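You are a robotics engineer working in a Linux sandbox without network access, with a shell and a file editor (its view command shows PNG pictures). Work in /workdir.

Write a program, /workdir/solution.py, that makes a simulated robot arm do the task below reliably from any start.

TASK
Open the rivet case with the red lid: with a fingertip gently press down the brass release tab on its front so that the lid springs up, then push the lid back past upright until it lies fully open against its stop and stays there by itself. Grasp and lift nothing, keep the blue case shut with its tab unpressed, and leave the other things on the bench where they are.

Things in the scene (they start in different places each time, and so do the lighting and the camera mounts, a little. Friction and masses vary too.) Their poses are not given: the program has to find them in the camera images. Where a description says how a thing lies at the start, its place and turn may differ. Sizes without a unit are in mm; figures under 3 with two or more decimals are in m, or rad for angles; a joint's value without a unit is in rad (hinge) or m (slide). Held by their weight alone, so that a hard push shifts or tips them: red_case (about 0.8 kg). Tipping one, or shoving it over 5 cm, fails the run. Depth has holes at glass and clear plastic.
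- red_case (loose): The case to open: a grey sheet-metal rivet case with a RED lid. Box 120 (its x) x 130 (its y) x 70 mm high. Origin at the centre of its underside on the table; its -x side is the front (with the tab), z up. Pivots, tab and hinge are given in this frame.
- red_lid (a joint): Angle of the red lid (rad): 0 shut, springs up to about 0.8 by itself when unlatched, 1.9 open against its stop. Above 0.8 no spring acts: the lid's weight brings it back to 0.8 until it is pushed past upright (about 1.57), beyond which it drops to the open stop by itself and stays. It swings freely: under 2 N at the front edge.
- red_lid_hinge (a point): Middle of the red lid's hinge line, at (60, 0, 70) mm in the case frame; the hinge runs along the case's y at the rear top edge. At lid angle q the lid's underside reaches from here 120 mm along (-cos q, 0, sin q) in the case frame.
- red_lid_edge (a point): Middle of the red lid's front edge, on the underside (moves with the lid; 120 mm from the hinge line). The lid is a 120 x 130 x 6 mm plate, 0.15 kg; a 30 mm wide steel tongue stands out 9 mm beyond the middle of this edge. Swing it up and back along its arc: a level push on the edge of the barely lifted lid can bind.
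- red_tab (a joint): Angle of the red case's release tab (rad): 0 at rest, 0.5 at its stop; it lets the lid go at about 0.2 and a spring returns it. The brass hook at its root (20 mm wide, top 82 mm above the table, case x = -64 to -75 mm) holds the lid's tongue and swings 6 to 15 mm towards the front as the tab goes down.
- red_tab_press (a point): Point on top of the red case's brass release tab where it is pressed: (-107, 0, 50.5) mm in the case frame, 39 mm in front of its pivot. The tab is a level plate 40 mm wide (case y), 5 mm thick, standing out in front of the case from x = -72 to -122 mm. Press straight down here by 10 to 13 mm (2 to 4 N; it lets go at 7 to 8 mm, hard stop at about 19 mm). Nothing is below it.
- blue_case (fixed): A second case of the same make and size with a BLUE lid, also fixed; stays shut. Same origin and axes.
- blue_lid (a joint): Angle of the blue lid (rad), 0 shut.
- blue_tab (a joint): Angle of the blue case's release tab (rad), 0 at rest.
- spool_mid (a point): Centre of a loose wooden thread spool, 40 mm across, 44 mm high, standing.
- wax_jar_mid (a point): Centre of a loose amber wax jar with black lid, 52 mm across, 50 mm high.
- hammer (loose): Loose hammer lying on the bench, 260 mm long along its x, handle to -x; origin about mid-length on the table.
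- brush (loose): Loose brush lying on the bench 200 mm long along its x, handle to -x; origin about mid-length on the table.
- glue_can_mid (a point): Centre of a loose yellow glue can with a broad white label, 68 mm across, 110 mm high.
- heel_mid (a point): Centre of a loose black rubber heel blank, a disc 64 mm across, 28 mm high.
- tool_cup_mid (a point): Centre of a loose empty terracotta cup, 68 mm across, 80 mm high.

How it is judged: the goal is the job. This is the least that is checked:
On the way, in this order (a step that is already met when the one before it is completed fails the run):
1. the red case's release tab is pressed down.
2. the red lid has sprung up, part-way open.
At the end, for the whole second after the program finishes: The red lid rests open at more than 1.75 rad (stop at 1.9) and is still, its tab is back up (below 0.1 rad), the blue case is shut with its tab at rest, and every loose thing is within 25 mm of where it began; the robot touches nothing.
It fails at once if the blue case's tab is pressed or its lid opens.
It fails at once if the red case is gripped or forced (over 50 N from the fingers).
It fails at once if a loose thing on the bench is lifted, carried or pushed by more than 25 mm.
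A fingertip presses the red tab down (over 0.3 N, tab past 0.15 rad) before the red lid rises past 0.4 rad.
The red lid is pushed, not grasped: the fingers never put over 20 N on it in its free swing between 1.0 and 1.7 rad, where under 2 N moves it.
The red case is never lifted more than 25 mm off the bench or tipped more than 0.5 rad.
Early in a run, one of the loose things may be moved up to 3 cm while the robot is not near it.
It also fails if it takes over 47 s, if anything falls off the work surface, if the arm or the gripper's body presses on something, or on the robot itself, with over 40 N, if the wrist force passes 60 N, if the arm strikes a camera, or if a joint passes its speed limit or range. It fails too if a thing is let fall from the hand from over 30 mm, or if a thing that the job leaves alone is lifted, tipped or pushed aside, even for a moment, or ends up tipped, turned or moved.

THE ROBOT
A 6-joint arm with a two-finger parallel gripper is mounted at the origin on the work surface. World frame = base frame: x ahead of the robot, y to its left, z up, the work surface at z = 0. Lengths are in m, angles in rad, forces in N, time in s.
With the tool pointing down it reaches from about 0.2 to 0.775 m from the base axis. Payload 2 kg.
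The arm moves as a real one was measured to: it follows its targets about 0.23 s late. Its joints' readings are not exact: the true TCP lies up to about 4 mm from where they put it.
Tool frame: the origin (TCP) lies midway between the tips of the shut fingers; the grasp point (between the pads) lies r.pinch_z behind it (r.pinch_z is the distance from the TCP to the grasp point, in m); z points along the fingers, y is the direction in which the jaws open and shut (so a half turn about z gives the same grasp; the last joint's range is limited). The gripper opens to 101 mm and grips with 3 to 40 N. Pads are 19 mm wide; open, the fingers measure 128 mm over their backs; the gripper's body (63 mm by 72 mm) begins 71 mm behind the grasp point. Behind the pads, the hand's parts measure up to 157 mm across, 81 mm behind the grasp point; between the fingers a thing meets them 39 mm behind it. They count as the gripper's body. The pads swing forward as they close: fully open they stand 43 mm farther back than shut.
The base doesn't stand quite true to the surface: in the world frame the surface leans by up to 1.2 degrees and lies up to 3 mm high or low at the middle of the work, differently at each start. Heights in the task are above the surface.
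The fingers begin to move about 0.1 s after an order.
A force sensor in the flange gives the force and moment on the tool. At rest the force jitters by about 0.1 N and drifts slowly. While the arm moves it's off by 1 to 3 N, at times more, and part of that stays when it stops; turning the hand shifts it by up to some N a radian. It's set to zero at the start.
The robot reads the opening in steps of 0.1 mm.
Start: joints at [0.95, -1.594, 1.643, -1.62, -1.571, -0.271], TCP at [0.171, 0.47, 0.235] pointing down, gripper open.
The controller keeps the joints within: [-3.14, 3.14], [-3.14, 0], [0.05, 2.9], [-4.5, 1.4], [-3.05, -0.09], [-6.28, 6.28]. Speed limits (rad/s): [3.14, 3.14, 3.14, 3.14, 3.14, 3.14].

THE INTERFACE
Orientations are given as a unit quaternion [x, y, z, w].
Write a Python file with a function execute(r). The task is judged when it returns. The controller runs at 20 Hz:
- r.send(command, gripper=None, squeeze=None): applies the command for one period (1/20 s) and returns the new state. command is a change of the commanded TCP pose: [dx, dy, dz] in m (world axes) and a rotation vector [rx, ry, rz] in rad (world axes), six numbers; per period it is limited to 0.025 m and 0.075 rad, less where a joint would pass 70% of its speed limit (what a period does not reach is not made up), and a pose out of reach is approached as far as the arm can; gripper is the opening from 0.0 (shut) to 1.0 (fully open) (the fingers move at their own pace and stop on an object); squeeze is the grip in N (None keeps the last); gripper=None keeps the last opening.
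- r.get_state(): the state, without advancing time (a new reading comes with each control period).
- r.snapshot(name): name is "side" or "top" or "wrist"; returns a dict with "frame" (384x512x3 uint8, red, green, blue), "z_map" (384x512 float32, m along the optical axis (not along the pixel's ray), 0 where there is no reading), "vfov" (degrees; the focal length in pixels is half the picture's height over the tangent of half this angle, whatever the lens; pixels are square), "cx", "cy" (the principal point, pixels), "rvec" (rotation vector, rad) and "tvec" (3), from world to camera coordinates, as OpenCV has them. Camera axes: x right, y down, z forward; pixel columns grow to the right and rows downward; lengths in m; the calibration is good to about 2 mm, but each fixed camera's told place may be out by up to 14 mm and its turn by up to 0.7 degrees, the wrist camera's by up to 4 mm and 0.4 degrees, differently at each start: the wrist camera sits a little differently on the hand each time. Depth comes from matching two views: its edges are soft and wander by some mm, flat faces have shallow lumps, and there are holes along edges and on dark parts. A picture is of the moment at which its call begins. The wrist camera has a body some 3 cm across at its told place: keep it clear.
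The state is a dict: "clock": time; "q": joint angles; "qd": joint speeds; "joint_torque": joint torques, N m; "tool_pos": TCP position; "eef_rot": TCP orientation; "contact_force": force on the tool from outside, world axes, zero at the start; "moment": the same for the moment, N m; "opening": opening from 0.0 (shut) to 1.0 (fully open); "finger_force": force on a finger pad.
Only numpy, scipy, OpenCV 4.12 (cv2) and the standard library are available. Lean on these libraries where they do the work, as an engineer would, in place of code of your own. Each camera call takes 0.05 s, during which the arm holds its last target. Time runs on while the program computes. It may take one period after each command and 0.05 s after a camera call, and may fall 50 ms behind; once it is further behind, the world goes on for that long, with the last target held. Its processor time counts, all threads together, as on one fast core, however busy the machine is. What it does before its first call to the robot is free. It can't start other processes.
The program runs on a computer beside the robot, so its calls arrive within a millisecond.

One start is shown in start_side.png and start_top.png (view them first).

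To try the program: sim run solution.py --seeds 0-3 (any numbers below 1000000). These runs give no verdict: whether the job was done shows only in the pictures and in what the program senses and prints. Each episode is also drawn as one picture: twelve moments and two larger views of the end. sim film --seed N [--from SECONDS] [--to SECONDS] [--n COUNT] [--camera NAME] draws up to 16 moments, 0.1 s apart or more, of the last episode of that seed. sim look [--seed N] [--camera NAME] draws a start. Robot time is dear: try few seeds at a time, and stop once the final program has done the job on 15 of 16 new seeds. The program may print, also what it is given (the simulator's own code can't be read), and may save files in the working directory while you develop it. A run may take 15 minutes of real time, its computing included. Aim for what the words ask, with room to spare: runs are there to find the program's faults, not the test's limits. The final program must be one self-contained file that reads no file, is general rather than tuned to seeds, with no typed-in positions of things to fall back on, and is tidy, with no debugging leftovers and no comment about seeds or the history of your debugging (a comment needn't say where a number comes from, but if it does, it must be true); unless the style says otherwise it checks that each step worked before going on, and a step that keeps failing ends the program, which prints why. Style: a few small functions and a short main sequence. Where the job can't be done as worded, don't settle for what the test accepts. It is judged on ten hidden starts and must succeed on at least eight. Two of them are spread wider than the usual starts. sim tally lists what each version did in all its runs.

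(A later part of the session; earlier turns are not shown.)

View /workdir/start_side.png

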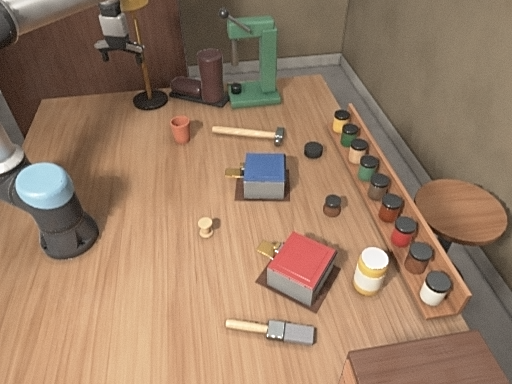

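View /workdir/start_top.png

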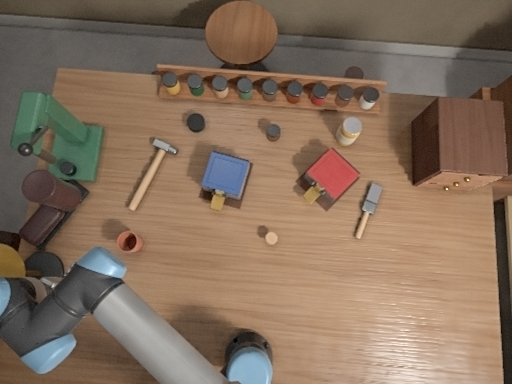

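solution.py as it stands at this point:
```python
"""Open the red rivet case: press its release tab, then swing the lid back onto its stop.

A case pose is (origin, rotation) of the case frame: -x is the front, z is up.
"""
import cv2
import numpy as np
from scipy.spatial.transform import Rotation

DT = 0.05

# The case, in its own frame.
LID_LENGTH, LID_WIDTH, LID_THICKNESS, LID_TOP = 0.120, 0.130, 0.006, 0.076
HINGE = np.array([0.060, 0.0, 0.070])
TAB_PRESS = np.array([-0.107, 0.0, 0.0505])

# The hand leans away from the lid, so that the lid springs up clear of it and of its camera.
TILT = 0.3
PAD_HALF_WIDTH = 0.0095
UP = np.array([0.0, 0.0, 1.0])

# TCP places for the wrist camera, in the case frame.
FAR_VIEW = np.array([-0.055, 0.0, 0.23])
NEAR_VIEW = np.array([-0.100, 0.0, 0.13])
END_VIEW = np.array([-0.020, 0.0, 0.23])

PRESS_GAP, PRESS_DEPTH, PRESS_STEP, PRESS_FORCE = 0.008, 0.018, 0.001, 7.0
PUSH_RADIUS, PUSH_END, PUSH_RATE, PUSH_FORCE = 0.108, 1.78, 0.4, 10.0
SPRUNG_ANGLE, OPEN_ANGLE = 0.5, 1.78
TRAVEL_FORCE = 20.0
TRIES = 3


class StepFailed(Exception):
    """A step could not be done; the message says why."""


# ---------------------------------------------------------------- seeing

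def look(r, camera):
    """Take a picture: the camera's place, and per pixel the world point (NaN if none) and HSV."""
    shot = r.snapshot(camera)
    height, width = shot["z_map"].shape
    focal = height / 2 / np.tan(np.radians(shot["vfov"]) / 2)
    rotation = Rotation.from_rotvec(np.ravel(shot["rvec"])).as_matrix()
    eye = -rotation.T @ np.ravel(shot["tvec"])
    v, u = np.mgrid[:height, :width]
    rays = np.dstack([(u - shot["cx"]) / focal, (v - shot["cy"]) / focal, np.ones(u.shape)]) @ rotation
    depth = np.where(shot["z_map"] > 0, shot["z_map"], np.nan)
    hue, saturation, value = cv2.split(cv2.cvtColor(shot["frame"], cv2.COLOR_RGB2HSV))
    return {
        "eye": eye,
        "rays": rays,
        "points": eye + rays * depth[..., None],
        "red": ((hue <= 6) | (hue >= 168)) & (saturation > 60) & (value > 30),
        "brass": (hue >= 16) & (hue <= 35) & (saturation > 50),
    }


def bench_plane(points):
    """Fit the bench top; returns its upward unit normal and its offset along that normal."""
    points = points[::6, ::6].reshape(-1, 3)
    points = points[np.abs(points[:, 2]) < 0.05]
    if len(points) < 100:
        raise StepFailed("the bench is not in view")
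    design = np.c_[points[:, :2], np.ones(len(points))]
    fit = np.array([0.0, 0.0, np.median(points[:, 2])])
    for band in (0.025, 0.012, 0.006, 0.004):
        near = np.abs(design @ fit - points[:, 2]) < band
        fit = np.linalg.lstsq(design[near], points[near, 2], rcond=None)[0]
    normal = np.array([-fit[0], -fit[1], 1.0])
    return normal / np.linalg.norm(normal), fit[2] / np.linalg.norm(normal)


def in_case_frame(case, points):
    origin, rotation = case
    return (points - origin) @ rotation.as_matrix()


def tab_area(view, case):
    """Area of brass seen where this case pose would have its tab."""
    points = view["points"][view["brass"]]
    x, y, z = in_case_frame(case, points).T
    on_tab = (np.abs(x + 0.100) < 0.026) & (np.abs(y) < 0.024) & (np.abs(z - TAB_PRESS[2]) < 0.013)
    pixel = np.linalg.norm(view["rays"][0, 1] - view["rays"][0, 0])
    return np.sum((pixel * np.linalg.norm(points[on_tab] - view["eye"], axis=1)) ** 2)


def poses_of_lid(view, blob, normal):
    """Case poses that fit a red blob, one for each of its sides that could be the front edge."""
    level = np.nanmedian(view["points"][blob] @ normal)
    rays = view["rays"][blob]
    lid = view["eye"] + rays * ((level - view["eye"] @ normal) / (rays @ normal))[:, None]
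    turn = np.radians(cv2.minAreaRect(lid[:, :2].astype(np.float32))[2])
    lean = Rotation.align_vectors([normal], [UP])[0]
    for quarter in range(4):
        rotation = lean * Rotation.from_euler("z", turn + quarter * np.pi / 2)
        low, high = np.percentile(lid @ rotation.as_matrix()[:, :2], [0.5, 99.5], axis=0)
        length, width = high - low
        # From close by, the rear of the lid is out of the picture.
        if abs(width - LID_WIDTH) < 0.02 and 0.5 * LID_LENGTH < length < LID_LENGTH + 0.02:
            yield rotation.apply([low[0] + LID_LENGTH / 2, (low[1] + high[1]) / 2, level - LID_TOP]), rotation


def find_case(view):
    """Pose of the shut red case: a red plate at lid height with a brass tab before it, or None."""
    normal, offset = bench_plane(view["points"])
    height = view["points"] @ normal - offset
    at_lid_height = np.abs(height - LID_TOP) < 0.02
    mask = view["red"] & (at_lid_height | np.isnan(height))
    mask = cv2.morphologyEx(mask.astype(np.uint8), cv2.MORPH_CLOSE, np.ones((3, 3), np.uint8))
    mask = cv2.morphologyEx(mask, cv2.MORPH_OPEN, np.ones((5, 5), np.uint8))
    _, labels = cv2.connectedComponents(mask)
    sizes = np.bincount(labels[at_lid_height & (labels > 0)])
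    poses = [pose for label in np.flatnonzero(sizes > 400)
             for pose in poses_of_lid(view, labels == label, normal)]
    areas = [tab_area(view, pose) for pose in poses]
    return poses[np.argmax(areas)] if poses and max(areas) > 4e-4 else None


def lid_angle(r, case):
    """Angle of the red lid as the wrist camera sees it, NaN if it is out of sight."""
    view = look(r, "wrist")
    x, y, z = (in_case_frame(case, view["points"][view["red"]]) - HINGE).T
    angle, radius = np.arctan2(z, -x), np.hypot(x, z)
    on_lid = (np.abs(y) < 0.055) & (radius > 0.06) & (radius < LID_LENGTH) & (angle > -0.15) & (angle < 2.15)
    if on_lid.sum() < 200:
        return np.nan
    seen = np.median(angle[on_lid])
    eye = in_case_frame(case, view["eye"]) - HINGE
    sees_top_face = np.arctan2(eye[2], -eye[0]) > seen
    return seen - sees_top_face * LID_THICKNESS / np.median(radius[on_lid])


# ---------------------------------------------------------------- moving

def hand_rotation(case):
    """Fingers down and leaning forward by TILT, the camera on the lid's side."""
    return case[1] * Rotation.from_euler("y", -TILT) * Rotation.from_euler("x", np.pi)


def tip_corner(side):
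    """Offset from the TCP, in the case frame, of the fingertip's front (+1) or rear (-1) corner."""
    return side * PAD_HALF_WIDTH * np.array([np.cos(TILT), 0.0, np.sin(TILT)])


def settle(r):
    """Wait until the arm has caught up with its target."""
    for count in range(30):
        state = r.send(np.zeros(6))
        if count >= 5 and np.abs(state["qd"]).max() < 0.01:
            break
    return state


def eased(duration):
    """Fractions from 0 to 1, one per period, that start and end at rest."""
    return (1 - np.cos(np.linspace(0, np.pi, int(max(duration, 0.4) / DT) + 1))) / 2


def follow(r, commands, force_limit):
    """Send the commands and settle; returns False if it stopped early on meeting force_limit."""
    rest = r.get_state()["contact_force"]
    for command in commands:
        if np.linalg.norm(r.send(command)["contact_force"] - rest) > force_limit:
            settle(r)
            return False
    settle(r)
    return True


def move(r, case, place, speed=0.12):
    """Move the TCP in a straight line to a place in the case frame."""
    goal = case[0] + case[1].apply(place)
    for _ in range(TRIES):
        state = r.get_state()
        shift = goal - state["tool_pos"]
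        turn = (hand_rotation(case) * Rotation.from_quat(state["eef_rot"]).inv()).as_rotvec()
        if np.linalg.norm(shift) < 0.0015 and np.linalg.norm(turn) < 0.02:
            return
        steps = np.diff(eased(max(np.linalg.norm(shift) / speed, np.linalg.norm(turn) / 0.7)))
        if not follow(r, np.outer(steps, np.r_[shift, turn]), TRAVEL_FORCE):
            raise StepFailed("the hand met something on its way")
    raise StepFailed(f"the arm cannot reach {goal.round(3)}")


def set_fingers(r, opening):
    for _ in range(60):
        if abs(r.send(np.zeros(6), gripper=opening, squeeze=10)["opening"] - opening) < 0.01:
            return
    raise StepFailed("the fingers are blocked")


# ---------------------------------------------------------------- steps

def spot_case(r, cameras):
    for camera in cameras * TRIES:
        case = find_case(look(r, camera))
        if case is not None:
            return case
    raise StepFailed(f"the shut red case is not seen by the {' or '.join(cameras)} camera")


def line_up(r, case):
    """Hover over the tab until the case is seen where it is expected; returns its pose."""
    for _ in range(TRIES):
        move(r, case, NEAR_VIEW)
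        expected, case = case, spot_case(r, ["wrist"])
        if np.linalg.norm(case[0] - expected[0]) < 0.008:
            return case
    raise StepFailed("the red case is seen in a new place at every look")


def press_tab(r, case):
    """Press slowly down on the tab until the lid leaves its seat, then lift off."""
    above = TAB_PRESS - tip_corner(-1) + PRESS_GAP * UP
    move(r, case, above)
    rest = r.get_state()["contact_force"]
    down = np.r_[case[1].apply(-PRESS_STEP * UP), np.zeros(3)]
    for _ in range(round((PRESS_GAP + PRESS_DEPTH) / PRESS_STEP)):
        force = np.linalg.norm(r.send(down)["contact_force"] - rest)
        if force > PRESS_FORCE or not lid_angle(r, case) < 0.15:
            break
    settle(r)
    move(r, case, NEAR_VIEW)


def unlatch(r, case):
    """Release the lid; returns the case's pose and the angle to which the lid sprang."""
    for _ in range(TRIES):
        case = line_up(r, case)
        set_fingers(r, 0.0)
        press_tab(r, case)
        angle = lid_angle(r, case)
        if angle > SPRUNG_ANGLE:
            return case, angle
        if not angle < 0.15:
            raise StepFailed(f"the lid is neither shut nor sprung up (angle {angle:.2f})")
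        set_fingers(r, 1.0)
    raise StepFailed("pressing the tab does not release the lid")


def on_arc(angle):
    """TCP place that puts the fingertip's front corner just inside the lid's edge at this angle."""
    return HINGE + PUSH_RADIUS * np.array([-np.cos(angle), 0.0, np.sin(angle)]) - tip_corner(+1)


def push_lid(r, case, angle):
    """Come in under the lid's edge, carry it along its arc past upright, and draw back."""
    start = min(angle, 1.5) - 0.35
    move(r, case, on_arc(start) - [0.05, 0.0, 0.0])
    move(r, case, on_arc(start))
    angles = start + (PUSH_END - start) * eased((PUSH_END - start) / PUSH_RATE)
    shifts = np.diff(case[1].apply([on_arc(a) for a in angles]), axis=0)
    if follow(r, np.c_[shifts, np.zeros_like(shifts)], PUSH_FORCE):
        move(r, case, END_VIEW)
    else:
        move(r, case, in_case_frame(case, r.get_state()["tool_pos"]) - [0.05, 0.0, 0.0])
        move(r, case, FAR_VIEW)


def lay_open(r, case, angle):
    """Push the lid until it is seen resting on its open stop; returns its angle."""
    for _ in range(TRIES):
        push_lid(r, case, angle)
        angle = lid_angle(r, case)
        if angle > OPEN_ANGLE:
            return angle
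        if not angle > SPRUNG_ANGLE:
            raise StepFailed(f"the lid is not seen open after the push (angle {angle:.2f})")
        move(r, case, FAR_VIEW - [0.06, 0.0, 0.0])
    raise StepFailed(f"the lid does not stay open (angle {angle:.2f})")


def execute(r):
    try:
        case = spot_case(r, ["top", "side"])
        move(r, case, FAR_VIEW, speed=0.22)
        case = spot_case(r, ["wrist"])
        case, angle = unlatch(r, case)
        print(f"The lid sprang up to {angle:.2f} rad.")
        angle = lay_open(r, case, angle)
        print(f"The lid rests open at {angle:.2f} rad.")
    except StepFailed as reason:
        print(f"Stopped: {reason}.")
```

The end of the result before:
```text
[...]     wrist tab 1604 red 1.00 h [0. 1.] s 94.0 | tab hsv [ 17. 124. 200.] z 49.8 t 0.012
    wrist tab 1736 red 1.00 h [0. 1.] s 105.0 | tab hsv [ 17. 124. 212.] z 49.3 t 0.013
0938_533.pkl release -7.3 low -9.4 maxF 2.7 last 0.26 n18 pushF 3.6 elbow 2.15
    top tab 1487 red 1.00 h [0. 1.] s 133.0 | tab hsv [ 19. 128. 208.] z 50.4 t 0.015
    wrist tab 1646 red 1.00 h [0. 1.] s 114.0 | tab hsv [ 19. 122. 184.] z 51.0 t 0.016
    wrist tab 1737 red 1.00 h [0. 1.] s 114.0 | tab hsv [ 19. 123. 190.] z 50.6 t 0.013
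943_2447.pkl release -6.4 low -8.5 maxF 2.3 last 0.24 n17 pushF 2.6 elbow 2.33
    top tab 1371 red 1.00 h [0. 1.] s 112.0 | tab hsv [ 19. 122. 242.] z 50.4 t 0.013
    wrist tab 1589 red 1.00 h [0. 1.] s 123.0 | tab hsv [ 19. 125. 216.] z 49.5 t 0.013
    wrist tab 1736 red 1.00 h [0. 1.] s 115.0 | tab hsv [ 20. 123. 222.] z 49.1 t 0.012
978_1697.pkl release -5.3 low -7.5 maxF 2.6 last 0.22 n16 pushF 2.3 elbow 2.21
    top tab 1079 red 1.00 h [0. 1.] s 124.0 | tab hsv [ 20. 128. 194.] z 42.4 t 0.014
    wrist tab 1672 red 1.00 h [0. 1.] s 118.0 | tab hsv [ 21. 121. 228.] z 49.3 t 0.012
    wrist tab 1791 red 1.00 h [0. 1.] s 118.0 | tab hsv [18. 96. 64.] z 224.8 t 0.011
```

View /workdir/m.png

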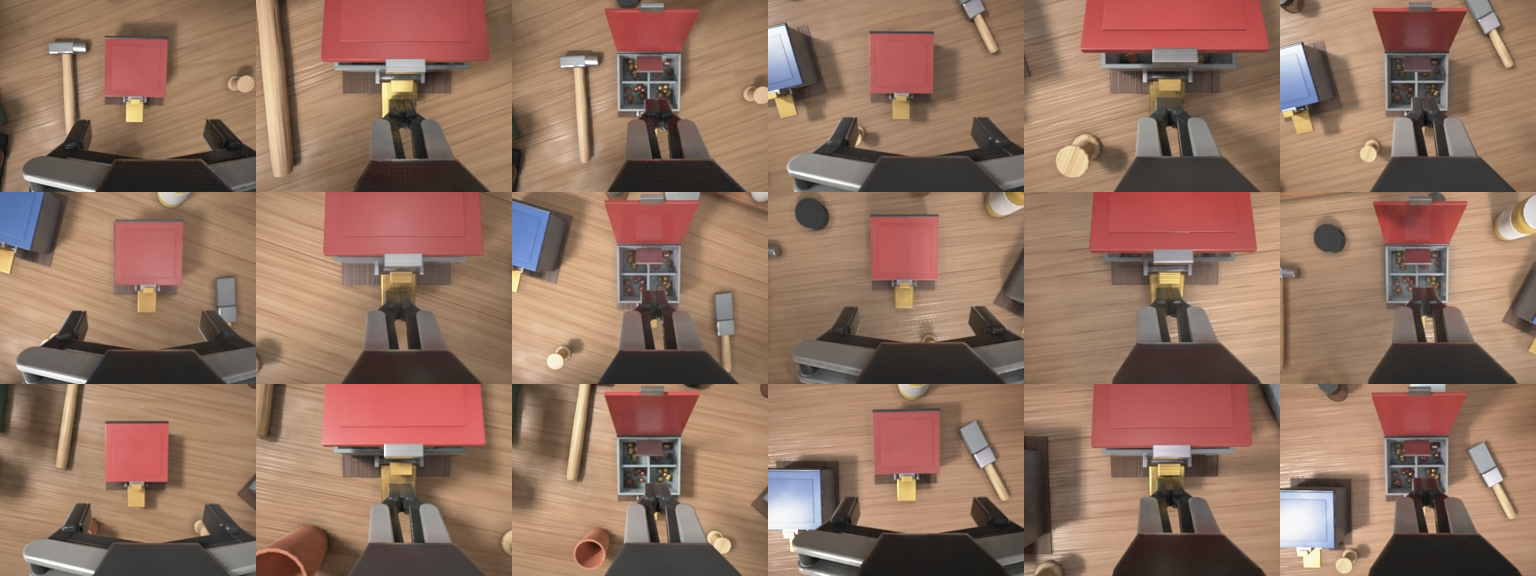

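```bash
cd /workdir; python3 - <<'E'
s=open('solution.py').read()
def rep(a,b):
    global s
    assert s.count(a)==1,a
    s=s.replace(a,b)
rep('''"""Take a picture: the camera's place, and per pixel the world point (NaN if none) and HSV."""''','''"""Take a picture: the camera's place and, per pixel, ray, world point (NaN if none) and colour."""''')
rep('''    return {
        "eye": eye,''','''    red = ((hue <= 6) | (hue >= 168)) & (saturation > 45) & (value > 30)
    glare = (saturation <= 60) & (value > 200)
    return {
        "eye": eye,''')
rep('''        "red": ((hue <= 6) | (hue >= 168)) & (saturation > 60) & (value > 30),
        "brass": (hue >= 16) & (hue <= 35) & (saturation > 50),
''','''        "red": red,
        "lid": red | glare,
        "brass": ((hue >= 13) & (hue <= 35) & (saturation > 50)) | glare,
''')
rep("(np.abs(x + 0.100) < 0.026) & (np.abs(y) < 0.024) & (np.abs(z - TAB_PRESS[2]) < 0.013)","(np.abs(x + 0.098) < 0.028) & (np.abs(y) < 0.024) & (np.abs(z - TAB_PRESS[2]) < 0.017)")
rep('''that fit a red blob,''','''that fit a blob of lid pixels,''')
rep('''        low, high = np.percentile(lid @ rotation.as_matrix()[:, :2], [0.5, 99.5], axis=0)
        length, width = high - low
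        # From close by, the rear of the lid is out of the picture.
        if abs(width - LID_WIDTH) < 0.02 and 0.5 * LID_LENGTH < length < LID_LENGTH + 0.02:
            yield rotation.apply([low[0] + LID_LENGTH / 2, (low[1] + high[1]) / 2, level - LID_TOP]), rotation
''','''        x, y, _ = (lid @ rotation.as_matrix()).T
        right, left = np.percentile(y, [0.5, 99.5])
        if abs(left - right - LID_WIDTH) > 0.02:
            continue
        middle = (left + right) / 2
        beside_tongue = np.abs(y - middle) > 0.03
        front, rear = np.percentile(x[beside_tongue], [0.5, 99.5])
        # From close by, the rear of the lid is out of the picture.
        if 0.4 * LID_LENGTH < rear - front < LID_LENGTH + 0.02:
            yield rotation.apply([front + LID_LENGTH / 2, middle, level - LID_TOP]), rotation
''')
rep('''def find_case(view):
    """Pose of the shut red case: a red plate at lid height with a brass tab before it, or None."""
''','''def find_case(view, expected=None):
    """Pose of the shut red case, a plate at lid height with a brass tab before it, or None.

    It is told from the blue case by its colour at first, and later by lying near the expected pose.
    """
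''')
rep('''    mask = view["red"] & (at_lid_height | np.isnan(height))
''','''    mask = (view["lid"] & at_lid_height) | (view["red"] & np.isnan(height))
''')
rep('''    poses = [pose for label in np.flatnonzero(sizes > 400)
             for pose in poses_of_lid(view, labels == label, normal)]
''','''    blobs = [labels == label for label in np.flatnonzero(sizes > 400)]
    if expected is None:
        blobs = [blob for blob in blobs if view["red"][blob].mean() > 0.2]
    poses = [pose for blob in blobs for pose in poses_of_lid(view, blob, normal)
             if expected is None or np.linalg.norm(pose[0] - expected[0]) < 0.08]
''')
rep('''view["points"][view["red"]]''','''view["points"][view["lid"]]''')
rep('''def spot_case(r, cameras):
    for camera in cameras * TRIES:
        case = find_case(look(r, camera))''','''def spot_case(r, cameras, expected=None):
    for camera in cameras * TRIES:
        case = find_case(look(r, camera), expected)''')
rep('''expected, case = case, spot_case(r, ["wrist"])''','''expected, case = case, spot_case(r, ["wrist"], case)''')
rep('''        case = spot_case(r, ["wrist"])''','''        case = spot_case(r, ["wrist"], case)''')
rep("PRESS_FORCE = 0.008,","PRESS_FORCE = 0.010,")
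open('solution.py','w').write(s)
E
cat > g.py <<'E'
import pickle,sys,numpy as np,cv2
from scipy.spatial.transform import Rotation as R
import solution as S
class F:
    def __init__(s,c): s.c=c
    def snapshot(s,n): return s.c
def white(sh,a):
    c=dict(sh); f=sh['frame'].astype(float); h,w=f.shape[:2]
    c['frame']=np.clip(f+a*np.linspace(.6,1.2,w)[None,:,None],0,255).astype('uint8'); return c
for fn in sys.argv[1:]:
    log,shots,ev=pickle.load(open(fn,'rb'))
    C=[e[3] for e in ev if e[0]=='find_case']; cs=[(c[:3],R.from_euler('xyz',c[3:])) for c in C]
    print(fn)
    for a in(0,70,130,200):
        o=f' {a:3d}'
        for i in range(3):
            c=S.find_case(S.look(F(white(shots[i][2],a)),''),cs[i-1] if i else None)
            o+=' | None' if c is None else f' | {((c[0]-cs[i][0])*1e3).round(1)} {c[1].as_euler("xyz")[2]-C[i][5]:.3f}'
        print(o,np.round([S.lid_angle(F(white(shots[i][2],a)),cs[-1]) for i in(3,-3,-2,-1)],2))
E
python3 g.py data/run_*.pkl
```

```text
data/run_1799220811_2265.pkl
   0 | [-0.1  0.  -0. ] 0.000 | [-0.6  0.2 -0. ] 0.000 | [-0.7  0.2 -0. ] 0.000 [0.   0.24 0.79 1.9 ]
  70 | [ 1.5 -0.8 -0. ] 0.000 | [-0.6  0.2  0. ] 0.000 | [-0.7  0.2 -0. ] 0.000 [0.   0.24 0.79 1.9 ]
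 130 | [-0.1 -0.8 -0.1] 0.043 | [-0.7 -0.2 -0. ] 0.000 | [-0.7  0.2  0. ] 0.000 [0.   0.24 0.79 1.9 ]
 200 | None | [ 0.9 -0.4 -0. ] 0.000 | [-0.6  0.5  0. ] 0.000 [0.   0.24 0.79 1.9 ]
data/run_1799220935_1906.pkl
   0 | [-1.3  0.3 -0. ] 0.000 | [ 0.1 -0.  -0. ] 0.002 | [-0. -0. -0.] 0.000 [0.   0.36 0.79 1.91]
  70 | [-2.3  0.3 -0.1] -0.020 | [ 0. -0.  0.] 0.000 | [-0. -0.  0.] 0.000 [0.   0.36 0.79 1.91]
 130 | None | [-0.  -0.2 -0. ] 0.000 | [-0.  -0.1  0. ] 0.000 [0.   0.36 0.79 1.91]
 200 | None | [ 1.  -0.1  0. ] -0.002 | [0.  0.1 0. ] 0.000 [0.   0.36 0.79 1.91]
data/run_1799220936_1448.pkl
   0 | [-0.3 -0.1  0. ] 0.000 | [-0.2 -0.1 -0. ] -0.000 | [-0. -0. -0.] -0.000 [0.   0.19 0.79 1.91]
  70 | [1.  0.3 0. ] 0.000 | [-0.2 -0.1  0. ] -0.000 | [-0. -0.  0.] -0.000 [0.   0.19 0.79 1.91]
 130 | None | [ 0.1  0.1 -0. ] -0.002 | [-0.   0.1  0. ] -0.000 [0.   0.19 0.79 1.91]
 200 | None | [ 1.   0.4 -0. ] -0.002 | [-0.   0.1  0. ] -0.000 [0.   0.19 0.79 1.91]
data/run_1799220938_533.pkl
   0 | [-2.6  0.3 -0.1] 0.002 | [-0. -0. -0.] 0.000 | [-0.5  0.1  0. ] -0.000 [-0.01  0.26  0.78  1.89]
  70 | [-6.5  0.8 -0.1] -0.004 | [0. 0. 0.] -0.000 | [-0.6  0.1  0. ] -0.002 [-0.01  0.26  0.78  1.89]
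 130 | [-7.1  0.9 -0.1] -0.004 | [ 1.   0.2 -0. ] 0.000 | [0.1 0.1 0. ] -0.002 [-0.01  0.26  0.78  1.89]
 200 | None | [ 1.  -0.1 -0. ] 0.000 | [0.1 0.  0. ] -0.002 [-0.01  0.26  0.78  1.89]
data/run_1799220943_2447.pkl
   0 | [-0.4  0.1 -0. ] 0.012 | [-0. -0. -0.] 0.000 | [ 0.  0. -0.] 0.000 [0.01 0.24 0.8  1.91]
  70 | [-0.1  0.  -0.1] 0.002 | [ 0.  -0.1  0. ] 0.000 | [ 0.  -0.1  0. ] -0.000 [0.01 0.24 0.79 1.91]
 130 | [-0.3 -2.1 -0.1] -0.034 | [-0. -0. -0.] -0.000 | [ 0. -0.  0.] -0.000 [0.01 0.24 0.79 1.91]
 200 | None | [1.  0.8 0. ] -0.000 | [0.6 0.4 0. ] -0.000 [0.01 0.24 0.79 1.91]
data/run_1799220978_1697.pkl
   0 | [-3.2  0.3 -0. ] 0.003 | [-0.4 -0.1 -0. ] 0.006 | [-0.4  0.1 -0. ] 0.005 [0.01 0.22 0.79 1.91]
  70 | [-0. -0. -0.] 0.000 | [-0.1  0.   0. ] 0.000 | [0.1 0.  0. ] 0.002 [0.01 0.22 0.79 1.91]
 130 | [-3.3  0.3 -0.1] 0.000 | [-0.3  0.4  0. ] -0.009 | [0.  0.3 0. ] -0.000 [0.01 0.22 0.79 1.91]
 200 | None | [ 0.4  0.6 -0. ] 0.000 | [0.  0.4 0. ] -0.000 [0.01 0.22 0.79 1.91]
```

```bash
cd /workdir; cat solution.py > fault.py; cat >> fault.py <<'E'

_p,_l,_s=press_tab,push_lid,spot_case; N=[0,0]
def press_tab(r,c):
    global PRESS_DEPTH
    PRESS_DEPTH=0.0 if N[0]==0 else 0.018; N[0]+=1; _p(r,c); print('press',N)
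def push_lid(r,c,a):
    global PUSH_END
    PUSH_END=1.25 if N[1]==0 else 1.78; N[1]+=1; print('push from',a); _l(r,c,a)
def spot_case(r,cams,e=None): return _s(r,[c for c in cams if c!='top'],e)
E
sim run fault.py --seeds 6
```

```text
seed 6: ran (30.9 s, 0.2 s of it while the program computed)
  peaks (forces smoothed over 0.04 s; joint_speed as a share of its limit): {'wrist_N': 2.55, 'joint_speed': 0.24}
  printed:
    press [1, 0]
    press [2, 0]
    The lid sprang up to 0.79 rad.
    push from 0.7949982731007359
    push from 0.7923971507790659
    The lid rests open at 1.91 rad.
seed 6 drawn, picture: /workdir/pics/film_8_6.png
1 run
```

```bash
cd /workdir; sim run solution.py --seeds 100-107 | grep -v printed
```

```text
seed 100: ran (19.02 s, 1.12 s of it while the program computed)
  peaks (forces smoothed over 0.04 s; joint_speed as a share of its limit): {'wrist_N': 2.67, 'joint_speed': 0.2}
    The lid sprang up to 0.79 rad.
    The lid rests open at 1.91 rad.
seed 101: ran (20.52 s, 1.12 s of it while the program computed)
  peaks (forces smoothed over 0.04 s; joint_speed as a share of its limit): {'wrist_N': 2.8, 'joint_speed': 0.33}
    The lid sprang up to 0.79 rad.
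    The lid rests open at 1.90 rad.
seed 102: ran (19.29 s, 1.29 s of it while the program computed)
  peaks (forces smoothed over 0.04 s; joint_speed as a share of its limit): {'wrist_N': 2.65, 'joint_speed': 0.21}
    The lid sprang up to 0.79 rad.
    The lid rests open at 1.91 rad.
seed 103: ran (19.87 s, 1.17 s of it while the program computed)
  peaks (forces smoothed over 0.04 s; joint_speed as a share of its limit): {'wrist_N': 2.82, 'joint_speed': 0.39}
    The lid sprang up to 0.79 rad.
    The lid rests open at 1.91 rad.
seed 104: ran (18.64 s, 0.34 s of it while the program computed)
  peaks (forces smoothed over 0.04 s; joint_speed as a share of its limit): {'wrist_N': 2.72, 'joint_speed': 0.2}
    The lid sprang up to 0.79 rad.
    The lid rests open at 1.91 rad.
seed 105: ran (18.28 s, 0.18 s of it while the program computed)
  peaks (forces smoothed over 0.04 s; joint_speed as a share of its limit): {'wrist_N': 2.95, 'joint_speed': 0.2}
    The lid sprang up to 0.79 rad.
    The lid rests open at 1.91 rad.
seed 106: ran (19.27 s, 0.22 s of it while the program computed)
  peaks (forces smoothed over 0.04 s; joint_speed as a share of its limit): {'wrist_N': 2.81, 'joint_speed': 0.36}
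    The lid sprang up to 0.79 rad.
    The lid rests open at 1.91 rad.
seed 107: ran (18.0 s, 0.4 s of it while the program computed)
  peaks (forces smoothed over 0.04 s; joint_speed as a share of its limit): {'wrist_N': 2.79, 'joint_speed': 0.21}
    The lid sprang up to 0.79 rad.
    The lid rests open at 1.91 rad.
seed 100 drawn, picture: /workdir/pics/film_16_100.png
seed 101 drawn, picture: /workdir/pics/film_16_101.png
seed 102 drawn, picture: /workdir/pics/film_16_102.png
seed 103 drawn, picture: /workdir/pics/film_16_103.png
seed 104 drawn, picture: /workdir/pics/film_16_104.png
seed 105 drawn, picture: /workdir/pics/film_16_105.png
seed 106 drawn, picture: /workdir/pics/film_16_106.png
seed 107 drawn, picture: /workdir/pics/film_16_107.png
8 run
```

```bash
cd /workdir; sim run solution.py --seeds 108-115 | grep -v -e printed -e drawn; python3 - <<'E'
import cv2,glob,numpy as np
for k,rng in enumerate((range(100,108),range(108,116))):
    T=[]
    for s in rng:
        I=cv2.imread(glob.glob(f'pics/film_*_{s}.png')[0])
        T.append(np.hstack([I[:225,:300],I[450:675,900:1200],cv2.resize(I[675:,:600],(300,225),interpolation=cv2.INTER_AREA)]))
    cv2.imwrite(f'e{k}.png',np.vstack([np.hstack(T[i:i+2]) for i in range(0,8,2)]))
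E
sim tally; cat solution.py
```

View /workdir/e0.png

View /workdir/e1.png

```text
seed 108: ran (18.51 s, 0.61 s of it while the program computed)
  peaks (forces smoothed over 0.04 s; joint_speed as a share of its limit): {'wrist_N': 2.65, 'joint_speed': 0.19}
    The lid sprang up to 0.79 rad.
    The lid rests open at 1.91 rad.
seed 109: ran (19.41 s, 0.66 s of it while the program computed)
  peaks (forces smoothed over 0.04 s; joint_speed as a share of its limit): {'wrist_N': 2.72, 'joint_speed': 0.3}
    The lid sprang up to 0.80 rad.
    The lid rests open at 1.92 rad.
seed 110: ran (19.03 s, 0.43 s of it while the program computed)
  peaks (forces smoothed over 0.04 s; joint_speed as a share of its limit): {'wrist_N': 2.68, 'joint_speed': 0.31}
    The lid sprang up to 0.79 rad.
    The lid rests open at 1.91 rad.
seed 111: ran (17.97 s, 0.33 s of it while the program computed)
  peaks (forces smoothed over 0.04 s; joint_speed as a share of its limit): {'wrist_N': 2.47, 'joint_speed': 0.25}
    The lid sprang up to 0.79 rad.
    The lid rests open at 1.91 rad.
seed 112: ran (17.95 s)
  peaks (forces smoothed over 0.04 s; joint_speed as a share of its limit): {'wrist_N': 3.13, 'joint_speed': 0.19}
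    The lid sprang up to 0.79 rad.
    The lid rests open at 1.91 rad.
seed 113: ran (17.7 s)
  peaks (forces smoothed over 0.04 s; joint_speed as a share of its limit): {'wrist_N': 2.86, 'joint_speed': 0.24}
    The lid sprang up to 0.79 rad.
    The lid rests open at 1.91 rad.
seed 114: ran (18.45 s)
  peaks (forces smoothed over 0.04 s; joint_speed as a share of its limit): {'wrist_N': 2.74, 'joint_speed': 0.35}
    The lid sprang up to 0.79 rad.
    The lid rests open at 1.92 rad.
seed 115: ran (18.3 s)
  peaks (forces smoothed over 0.04 s; joint_speed as a share of its limit): {'wrist_N': 3.12, 'joint_speed': 0.32}
    The lid sprang up to 0.80 rad.
    The lid rests open at 1.92 rad.
8 run
version 1, probe.py: 1 runs, on seeds 0; peak wrist force 0 N, highest fall 0 mm, largest shift of a thing to be left alone 0 mm
version 2, dev.py: 1 runs, on seeds 0; peak wrist force 3 N, highest fall 0 mm, largest shift of a thing to be left alone 0 mm
version 3, dev.py: 5 runs, on seeds 1-5; peak wrist force 3 N, highest fall 0 mm, largest shift of a thing to be left alone 0 mm
version 4, fault.py: 1 runs, on seeds 6; peak wrist force 2 N, highest fall 0 mm, largest shift of a thing to be left alone 0 mm
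version 5, solution.py as it stands: 16 runs, on seeds 100-115; peak wrist force 3 N, highest fall 0 mm, largest shift of a thing to be left alone 0 mm
"""Open the red rivet case: press its release tab, then swing the lid back onto its stop.

A case pose is (origin, rotation) of the case frame: -x is the front, z is up.
"""
import cv2
import numpy as np
from scipy.spatial.transform import Rotation

DT = 0.05

# The case, in its own frame.
LID_LENGTH, LID_WIDTH, LID_THICKNESS, LID_TOP = 0.120, 0.130, 0.006, 0.076
HINGE = np.array([0.060, 0.0, 0.070])
TAB_PRESS = np.array([-0.107, 0.0, 0.0505])

# The hand leans away from the lid, so that the lid springs up clear of it and of its camera.
TILT = 0.3
PAD_HALF_WIDTH = 0.0095
UP = np.array([0.0, 0.0, 1.0])

# TCP places for the wrist camera, in the case frame.
FAR_VIEW = np.array([-0.055, 0.0, 0.23])
NEAR_VIEW = np.array([-0.100, 0.0, 0.13])
END_VIEW = np.array([-0.020, 0.0, 0.23])

PRESS_GAP, PRESS_DEPTH, PRESS_STEP, PRESS_FORCE = 0.010, 0.018, 0.001, 7.0
PUSH_RADIUS, PUSH_END, PUSH_RATE, PUSH_FORCE = 0.108, 1.78, 0.4, 10.0
SPRUNG_ANGLE, OPEN_ANGLE = 0.5, 1.78
TRAVEL_FORCE = 20.0
TRIES = 3


class StepFailed(Exception):
    """A step could not be done; the message says why."""


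# ---------------------------------------------------------------- seeing

def look(r, camera):
    """Take a picture: the camera's place and, per pixel, ray, world point (NaN if none) and colour."""
    shot = r.snapshot(camera)
    height, width = shot["z_map"].shape
    focal = height / 2 / np.tan(np.radians(shot["vfov"]) / 2)
    rotation = Rotation.from_rotvec(np.ravel(shot["rvec"])).as_matrix()
    eye = -rotation.T @ np.ravel(shot["tvec"])
    v, u = np.mgrid[:height, :width]
    rays = np.dstack([(u - shot["cx"]) / focal, (v - shot["cy"]) / focal, np.ones(u.shape)]) @ rotation
    depth = np.where(shot["z_map"] > 0, shot["z_map"], np.nan)
    hue, saturation, value = cv2.split(cv2.cvtColor(shot["frame"], cv2.COLOR_RGB2HSV))
    red = ((hue <= 6) | (hue >= 168)) & (saturation > 45) & (value > 30)
    glare = (saturation <= 60) & (value > 200)
    return {
        "eye": eye,
        "rays": rays,
        "points": eye + rays * depth[..., None],
        "red": red,
        "lid": red | glare,
        "brass": ((hue >= 13) & (hue <= 35) & (saturation > 50)) | glare,
    }


def bench_plane(points):
    """Fit the bench top; returns its upward unit normal and its offset along that normal."""
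    points = points[::6, ::6].reshape(-1, 3)
    points = points[np.abs(points[:, 2]) < 0.05]
    if len(points) < 100:
        raise StepFailed("the bench is not in view")
    design = np.c_[points[:, :2], np.ones(len(points))]
    fit = np.array([0.0, 0.0, np.median(points[:, 2])])
    for band in (0.025, 0.012, 0.006, 0.004):
        near = np.abs(design @ fit - points[:, 2]) < band
        fit = np.linalg.lstsq(design[near], points[near, 2], rcond=None)[0]
    normal = np.array([-fit[0], -fit[1], 1.0])
    return normal / np.linalg.norm(normal), fit[2] / np.linalg.norm(normal)


def in_case_frame(case, points):
    origin, rotation = case
    return (points - origin) @ rotation.as_matrix()


def tab_area(view, case):
    """Area of brass seen where this case pose would have its tab."""
    points = view["points"][view["brass"]]
    x, y, z = in_case_frame(case, points).T
    on_tab = (np.abs(x + 0.098) < 0.028) & (np.abs(y) < 0.024) & (np.abs(z - TAB_PRESS[2]) < 0.017)
    pixel = np.linalg.norm(view["rays"][0, 1] - view["rays"][0, 0])
    return np.sum((pixel * np.linalg.norm(points[on_tab] - view["eye"], axis=1)) ** 2)


def poses_of_lid(view, blob, normal):
    """Case poses that fit a blob of lid pixels, one for each of its sides that could be the front edge."""
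    level = np.nanmedian(view["points"][blob] @ normal)
    rays = view["rays"][blob]
    lid = view["eye"] + rays * ((level - view["eye"] @ normal) / (rays @ normal))[:, None]
    turn = np.radians(cv2.minAreaRect(lid[:, :2].astype(np.float32))[2])
    lean = Rotation.align_vectors([normal], [UP])[0]
    for quarter in range(4):
        rotation = lean * Rotation.from_euler("z", turn + quarter * np.pi / 2)
        x, y, _ = (lid @ rotation.as_matrix()).T
        right, left = np.percentile(y, [0.5, 99.5])
        if abs(left - right - LID_WIDTH) > 0.02:
            continue
        middle = (left + right) / 2
        beside_tongue = np.abs(y - middle) > 0.03
        front, rear = np.percentile(x[beside_tongue], [0.5, 99.5])
        # From close by, the rear of the lid is out of the picture.
        if 0.4 * LID_LENGTH < rear - front < LID_LENGTH + 0.02:
            yield rotation.apply([front + LID_LENGTH / 2, middle, level - LID_TOP]), rotation


def find_case(view, expected=None):
    """Pose of the shut red case, a plate at lid height with a brass tab before it, or None.

    It is told from the blue case by its colour at first, and later by lying near the expected pose.
    """
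    normal, offset = bench_plane(view["points"])
    height = view["points"] @ normal - offset
    at_lid_height = np.abs(height - LID_TOP) < 0.02
    mask = (view["lid"] & at_lid_height) | (view["red"] & np.isnan(height))
    mask = cv2.morphologyEx(mask.astype(np.uint8), cv2.MORPH_CLOSE, np.ones((3, 3), np.uint8))
    mask = cv2.morphologyEx(mask, cv2.MORPH_OPEN, np.ones((5, 5), np.uint8))
    _, labels = cv2.connectedComponents(mask)
    sizes = np.bincount(labels[at_lid_height & (labels > 0)])
    blobs = [labels == label for label in np.flatnonzero(sizes > 400)]
    if expected is None:
        blobs = [blob for blob in blobs if view["red"][blob].mean() > 0.2]
    poses = [pose for blob in blobs for pose in poses_of_lid(view, blob, normal)
             if expected is None or np.linalg.norm(pose[0] - expected[0]) < 0.08]
    areas = [tab_area(view, pose) for pose in poses]
    return poses[np.argmax(areas)] if poses and max(areas) > 4e-4 else None


def lid_angle(r, case):
    """Angle of the red lid as the wrist camera sees it, NaN if it is out of sight."""
    view = look(r, "wrist")
    x, y, z = (in_case_frame(case, view["points"][view["lid"]]) - HINGE).T
    angle, radius = np.arctan2(z, -x), np.hypot(x, z)
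    on_lid = (np.abs(y) < 0.055) & (radius > 0.06) & (radius < LID_LENGTH) & (angle > -0.15) & (angle < 2.15)
    if on_lid.sum() < 200:
        return np.nan
    seen = np.median(angle[on_lid])
    eye = in_case_frame(case, view["eye"]) - HINGE
    sees_top_face = np.arctan2(eye[2], -eye[0]) > seen
    return seen - sees_top_face * LID_THICKNESS / np.median(radius[on_lid])


# ---------------------------------------------------------------- moving

def hand_rotation(case):
    """Fingers down and leaning forward by TILT, the camera on the lid's side."""
    return case[1] * Rotation.from_euler("y", -TILT) * Rotation.from_euler("x", np.pi)


def tip_corner(side):
    """Offset from the TCP, in the case frame, of the fingertip's front (+1) or rear (-1) corner."""
    return side * PAD_HALF_WIDTH * np.array([np.cos(TILT), 0.0, np.sin(TILT)])


def settle(r):
    """Wait until the arm has caught up with its target."""
    for count in range(30):
        state = r.send(np.zeros(6))
        if count >= 5 and np.abs(state["qd"]).max() < 0.01:
            break
    return state


def eased(duration):
    """Fractions from 0 to 1, one per period, that start and end at rest."""
    return (1 - np.cos(np.linspace(0, np.pi, int(max(duration, 0.4) / DT) + 1))) / 2


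def follow(r, commands, force_limit):
    """Send the commands and settle; returns False if it stopped early on meeting force_limit."""
    rest = r.get_state()["contact_force"]
    for command in commands:
        if np.linalg.norm(r.send(command)["contact_force"] - rest) > force_limit:
            settle(r)
            return False
    settle(r)
    return True


def move(r, case, place, speed=0.12):
    """Move the TCP in a straight line to a place in the case frame."""
    goal = case[0] + case[1].apply(place)
    for _ in range(TRIES):
        state = r.get_state()
        shift = goal - state["tool_pos"]
        turn = (hand_rotation(case) * Rotation.from_quat(state["eef_rot"]).inv()).as_rotvec()
        if np.linalg.norm(shift) < 0.0015 and np.linalg.norm(turn) < 0.02:
            return
        steps = np.diff(eased(max(np.linalg.norm(shift) / speed, np.linalg.norm(turn) / 0.7)))
        if not follow(r, np.outer(steps, np.r_[shift, turn]), TRAVEL_FORCE):
            raise StepFailed("the hand met something on its way")
    raise StepFailed(f"the arm cannot reach {goal.round(3)}")


def set_fingers(r, opening):
    for _ in range(60):
        if abs(r.send(np.zeros(6), gripper=opening, squeeze=10)["opening"] - opening) < 0.01:
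            return
    raise StepFailed("the fingers are blocked")


# ---------------------------------------------------------------- steps

def spot_case(r, cameras, expected=None):
    for camera in cameras * TRIES:
        case = find_case(look(r, camera), expected)
        if case is not None:
            return case
    raise StepFailed(f"the shut red case is not seen by the {' or '.join(cameras)} camera")


def line_up(r, case):
    """Hover over the tab until the case is seen where it is expected; returns its pose."""
    for _ in range(TRIES):
        move(r, case, NEAR_VIEW)
        expected, case = case, spot_case(r, ["wrist"], case)
        if np.linalg.norm(case[0] - expected[0]) < 0.008:
            return case
    raise StepFailed("the red case is seen in a new place at every look")


def press_tab(r, case):
    """Press slowly down on the tab until the lid leaves its seat, then lift off."""
    above = TAB_PRESS - tip_corner(-1) + PRESS_GAP * UP
    move(r, case, above)
    rest = r.get_state()["contact_force"]
    down = np.r_[case[1].apply(-PRESS_STEP * UP), np.zeros(3)]
    for _ in range(round((PRESS_GAP + PRESS_DEPTH) / PRESS_STEP)):
        force = np.linalg.norm(r.send(down)["contact_force"] - rest)
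        if force > PRESS_FORCE or not lid_angle(r, case) < 0.15:
            break
    settle(r)
    move(r, case, NEAR_VIEW)


def unlatch(r, case):
    """Release the lid; returns the case's pose and the angle to which the lid sprang."""
    for _ in range(TRIES):
        case = line_up(r, case)
        set_fingers(r, 0.0)
        press_tab(r, case)
        angle = lid_angle(r, case)
        if angle > SPRUNG_ANGLE:
            return case, angle
        if not angle < 0.15:
            raise StepFailed(f"the lid is neither shut nor sprung up (angle {angle:.2f})")
        set_fingers(r, 1.0)
    raise StepFailed("pressing the tab does not release the lid")


def on_arc(angle):
    """TCP place that puts the fingertip's front corner just inside the lid's edge at this angle."""
    return HINGE + PUSH_RADIUS * np.array([-np.cos(angle), 0.0, np.sin(angle)]) - tip_corner(+1)


def push_lid(r, case, angle):
    """Come in under the lid's edge, carry it along its arc past upright, and draw back."""
    start = min(angle, 1.5) - 0.35
    move(r, case, on_arc(start) - [0.05, 0.0, 0.0])
    move(r, case, on_arc(start))
    angles = start + (PUSH_END - start) * eased((PUSH_END - start) / PUSH_RATE)
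    shifts = np.diff(case[1].apply([on_arc(a) for a in angles]), axis=0)
    if follow(r, np.c_[shifts, np.zeros_like(shifts)], PUSH_FORCE):
        move(r, case, END_VIEW)
    else:
        move(r, case, in_case_frame(case, r.get_state()["tool_pos"]) - [0.05, 0.0, 0.0])
        move(r, case, FAR_VIEW)


def lay_open(r, case, angle):
    """Push the lid until it is seen resting on its open stop; returns its angle."""
    for _ in range(TRIES):
        push_lid(r, case, angle)
        angle = lid_angle(r, case)
        if angle > OPEN_ANGLE:
            return angle
        if not angle > SPRUNG_ANGLE:
            raise StepFailed(f"the lid is not seen open after the push (angle {angle:.2f})")
        move(r, case, FAR_VIEW - [0.06, 0.0, 0.0])
    raise StepFailed(f"the lid does not stay open (angle {angle:.2f})")


def execute(r):
    try:
        case = spot_case(r, ["top", "side"])
        move(r, case, FAR_VIEW, speed=0.22)
        case = spot_case(r, ["wrist"], case)
        case, angle = unlatch(r, case)
        print(f"The lid sprang up to {angle:.2f} rad.")
        angle = lay_open(r, case, angle)
        print(f"The lid rests open at {angle:.2f} rad.")
    except StepFailed as reason:
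        print(f"Stopped: {reason}.")
```

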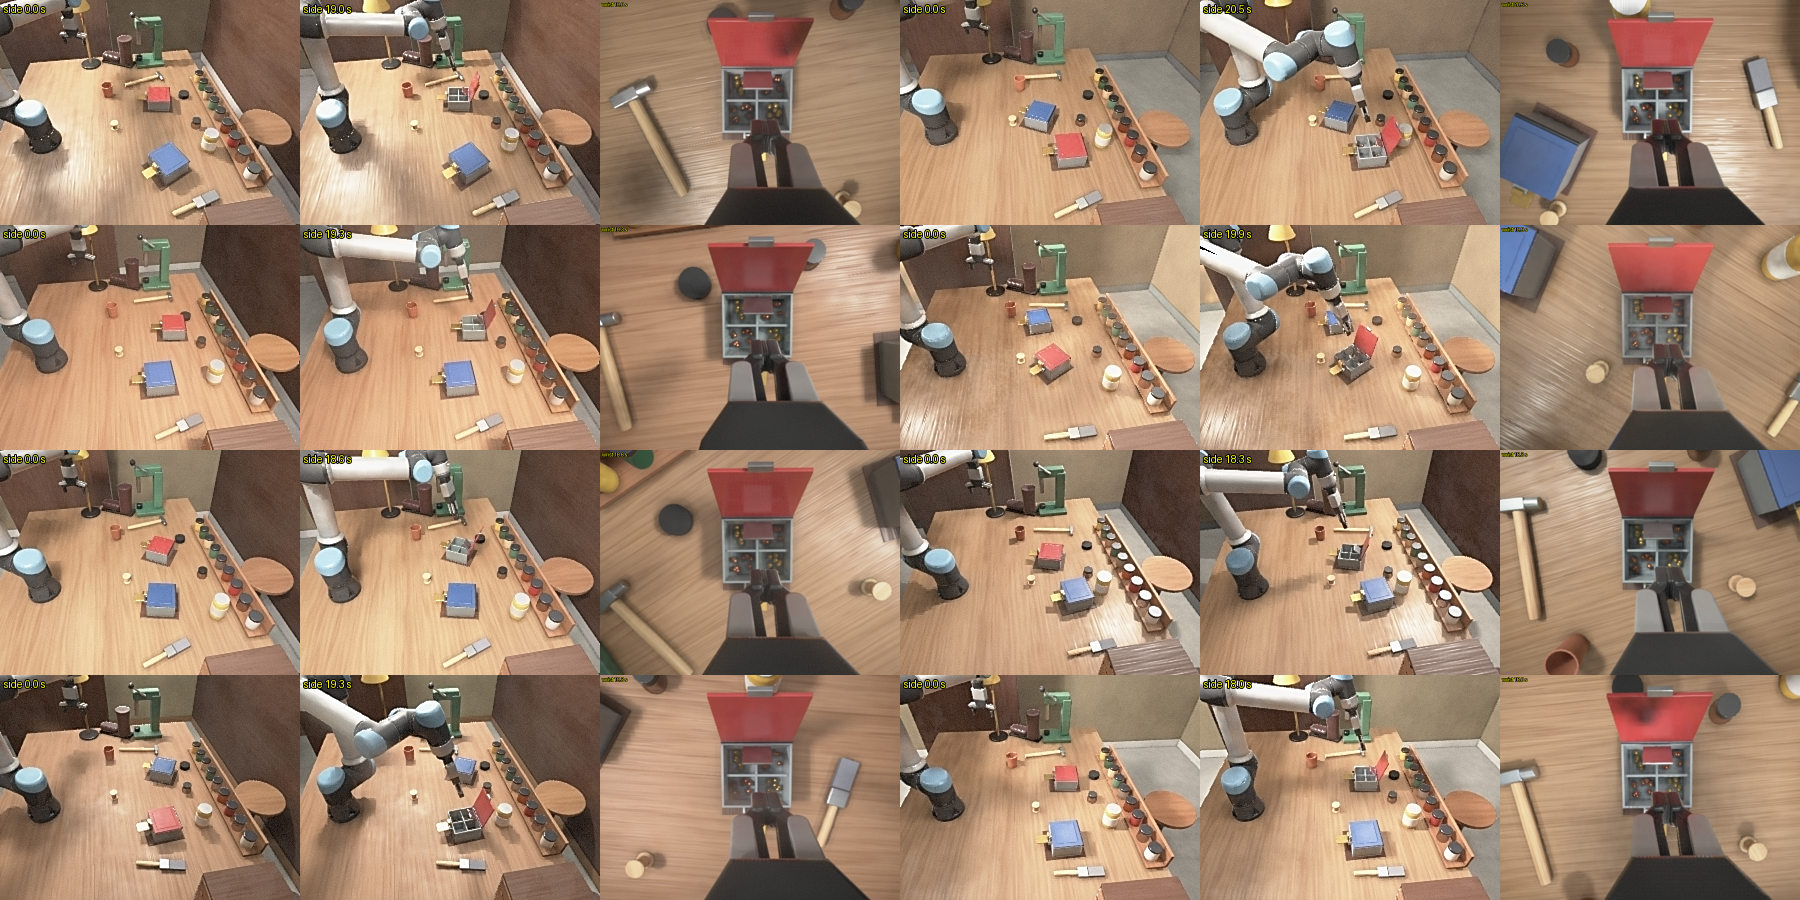

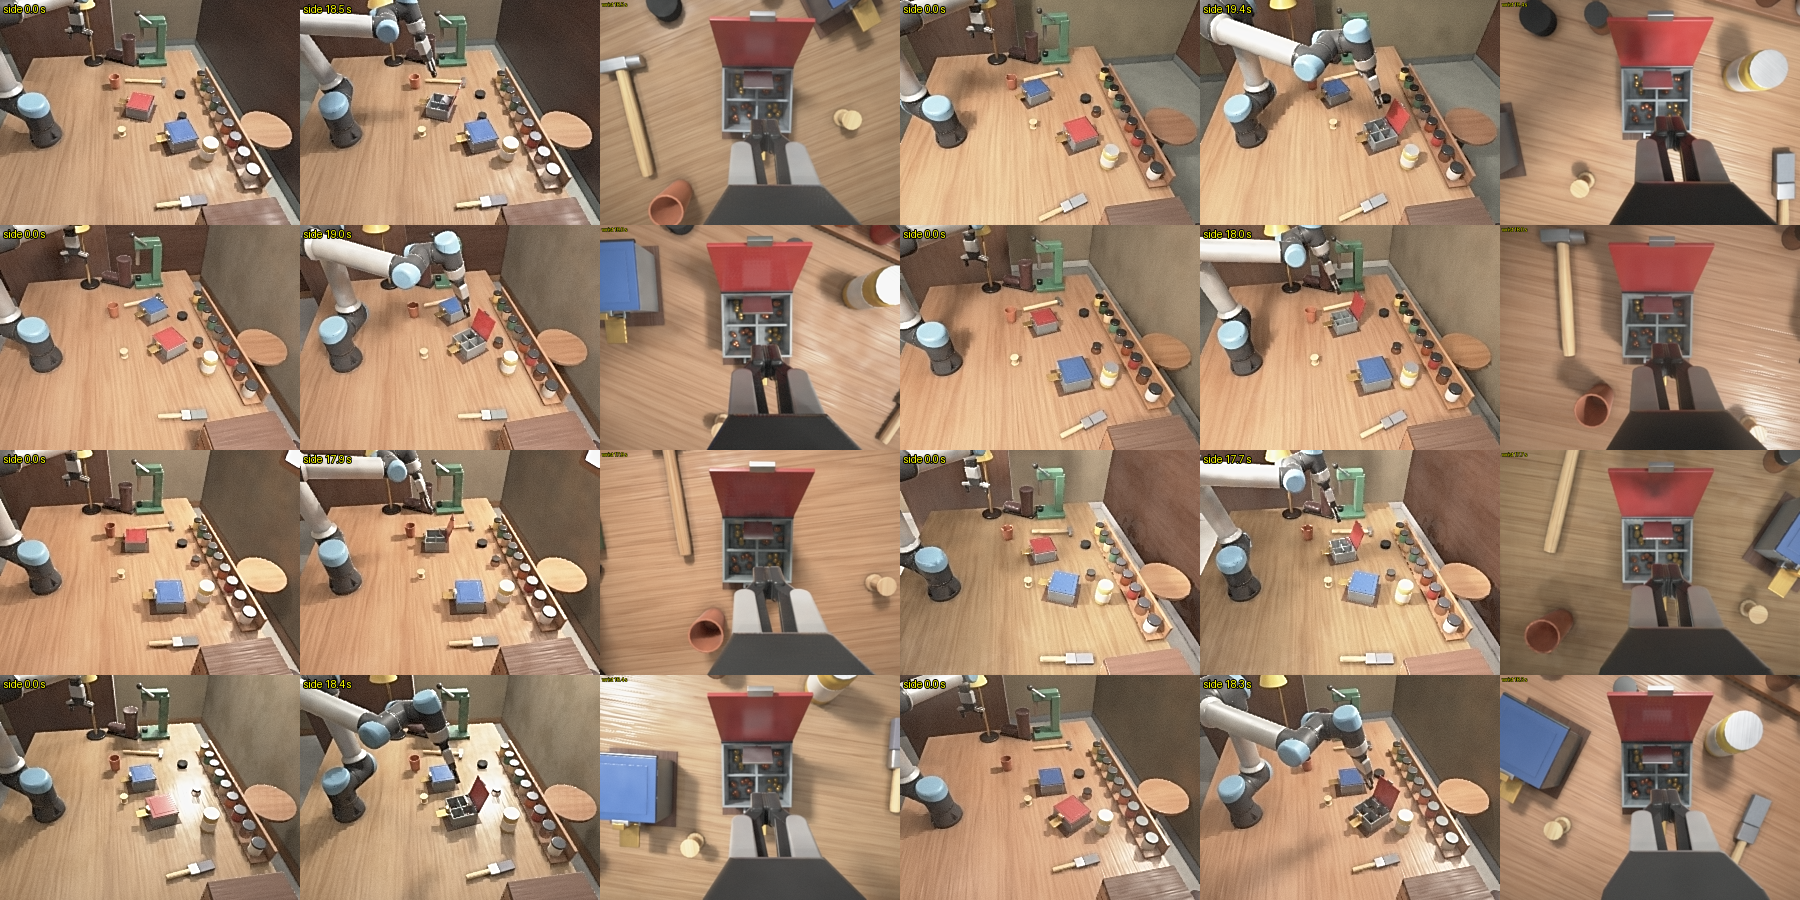

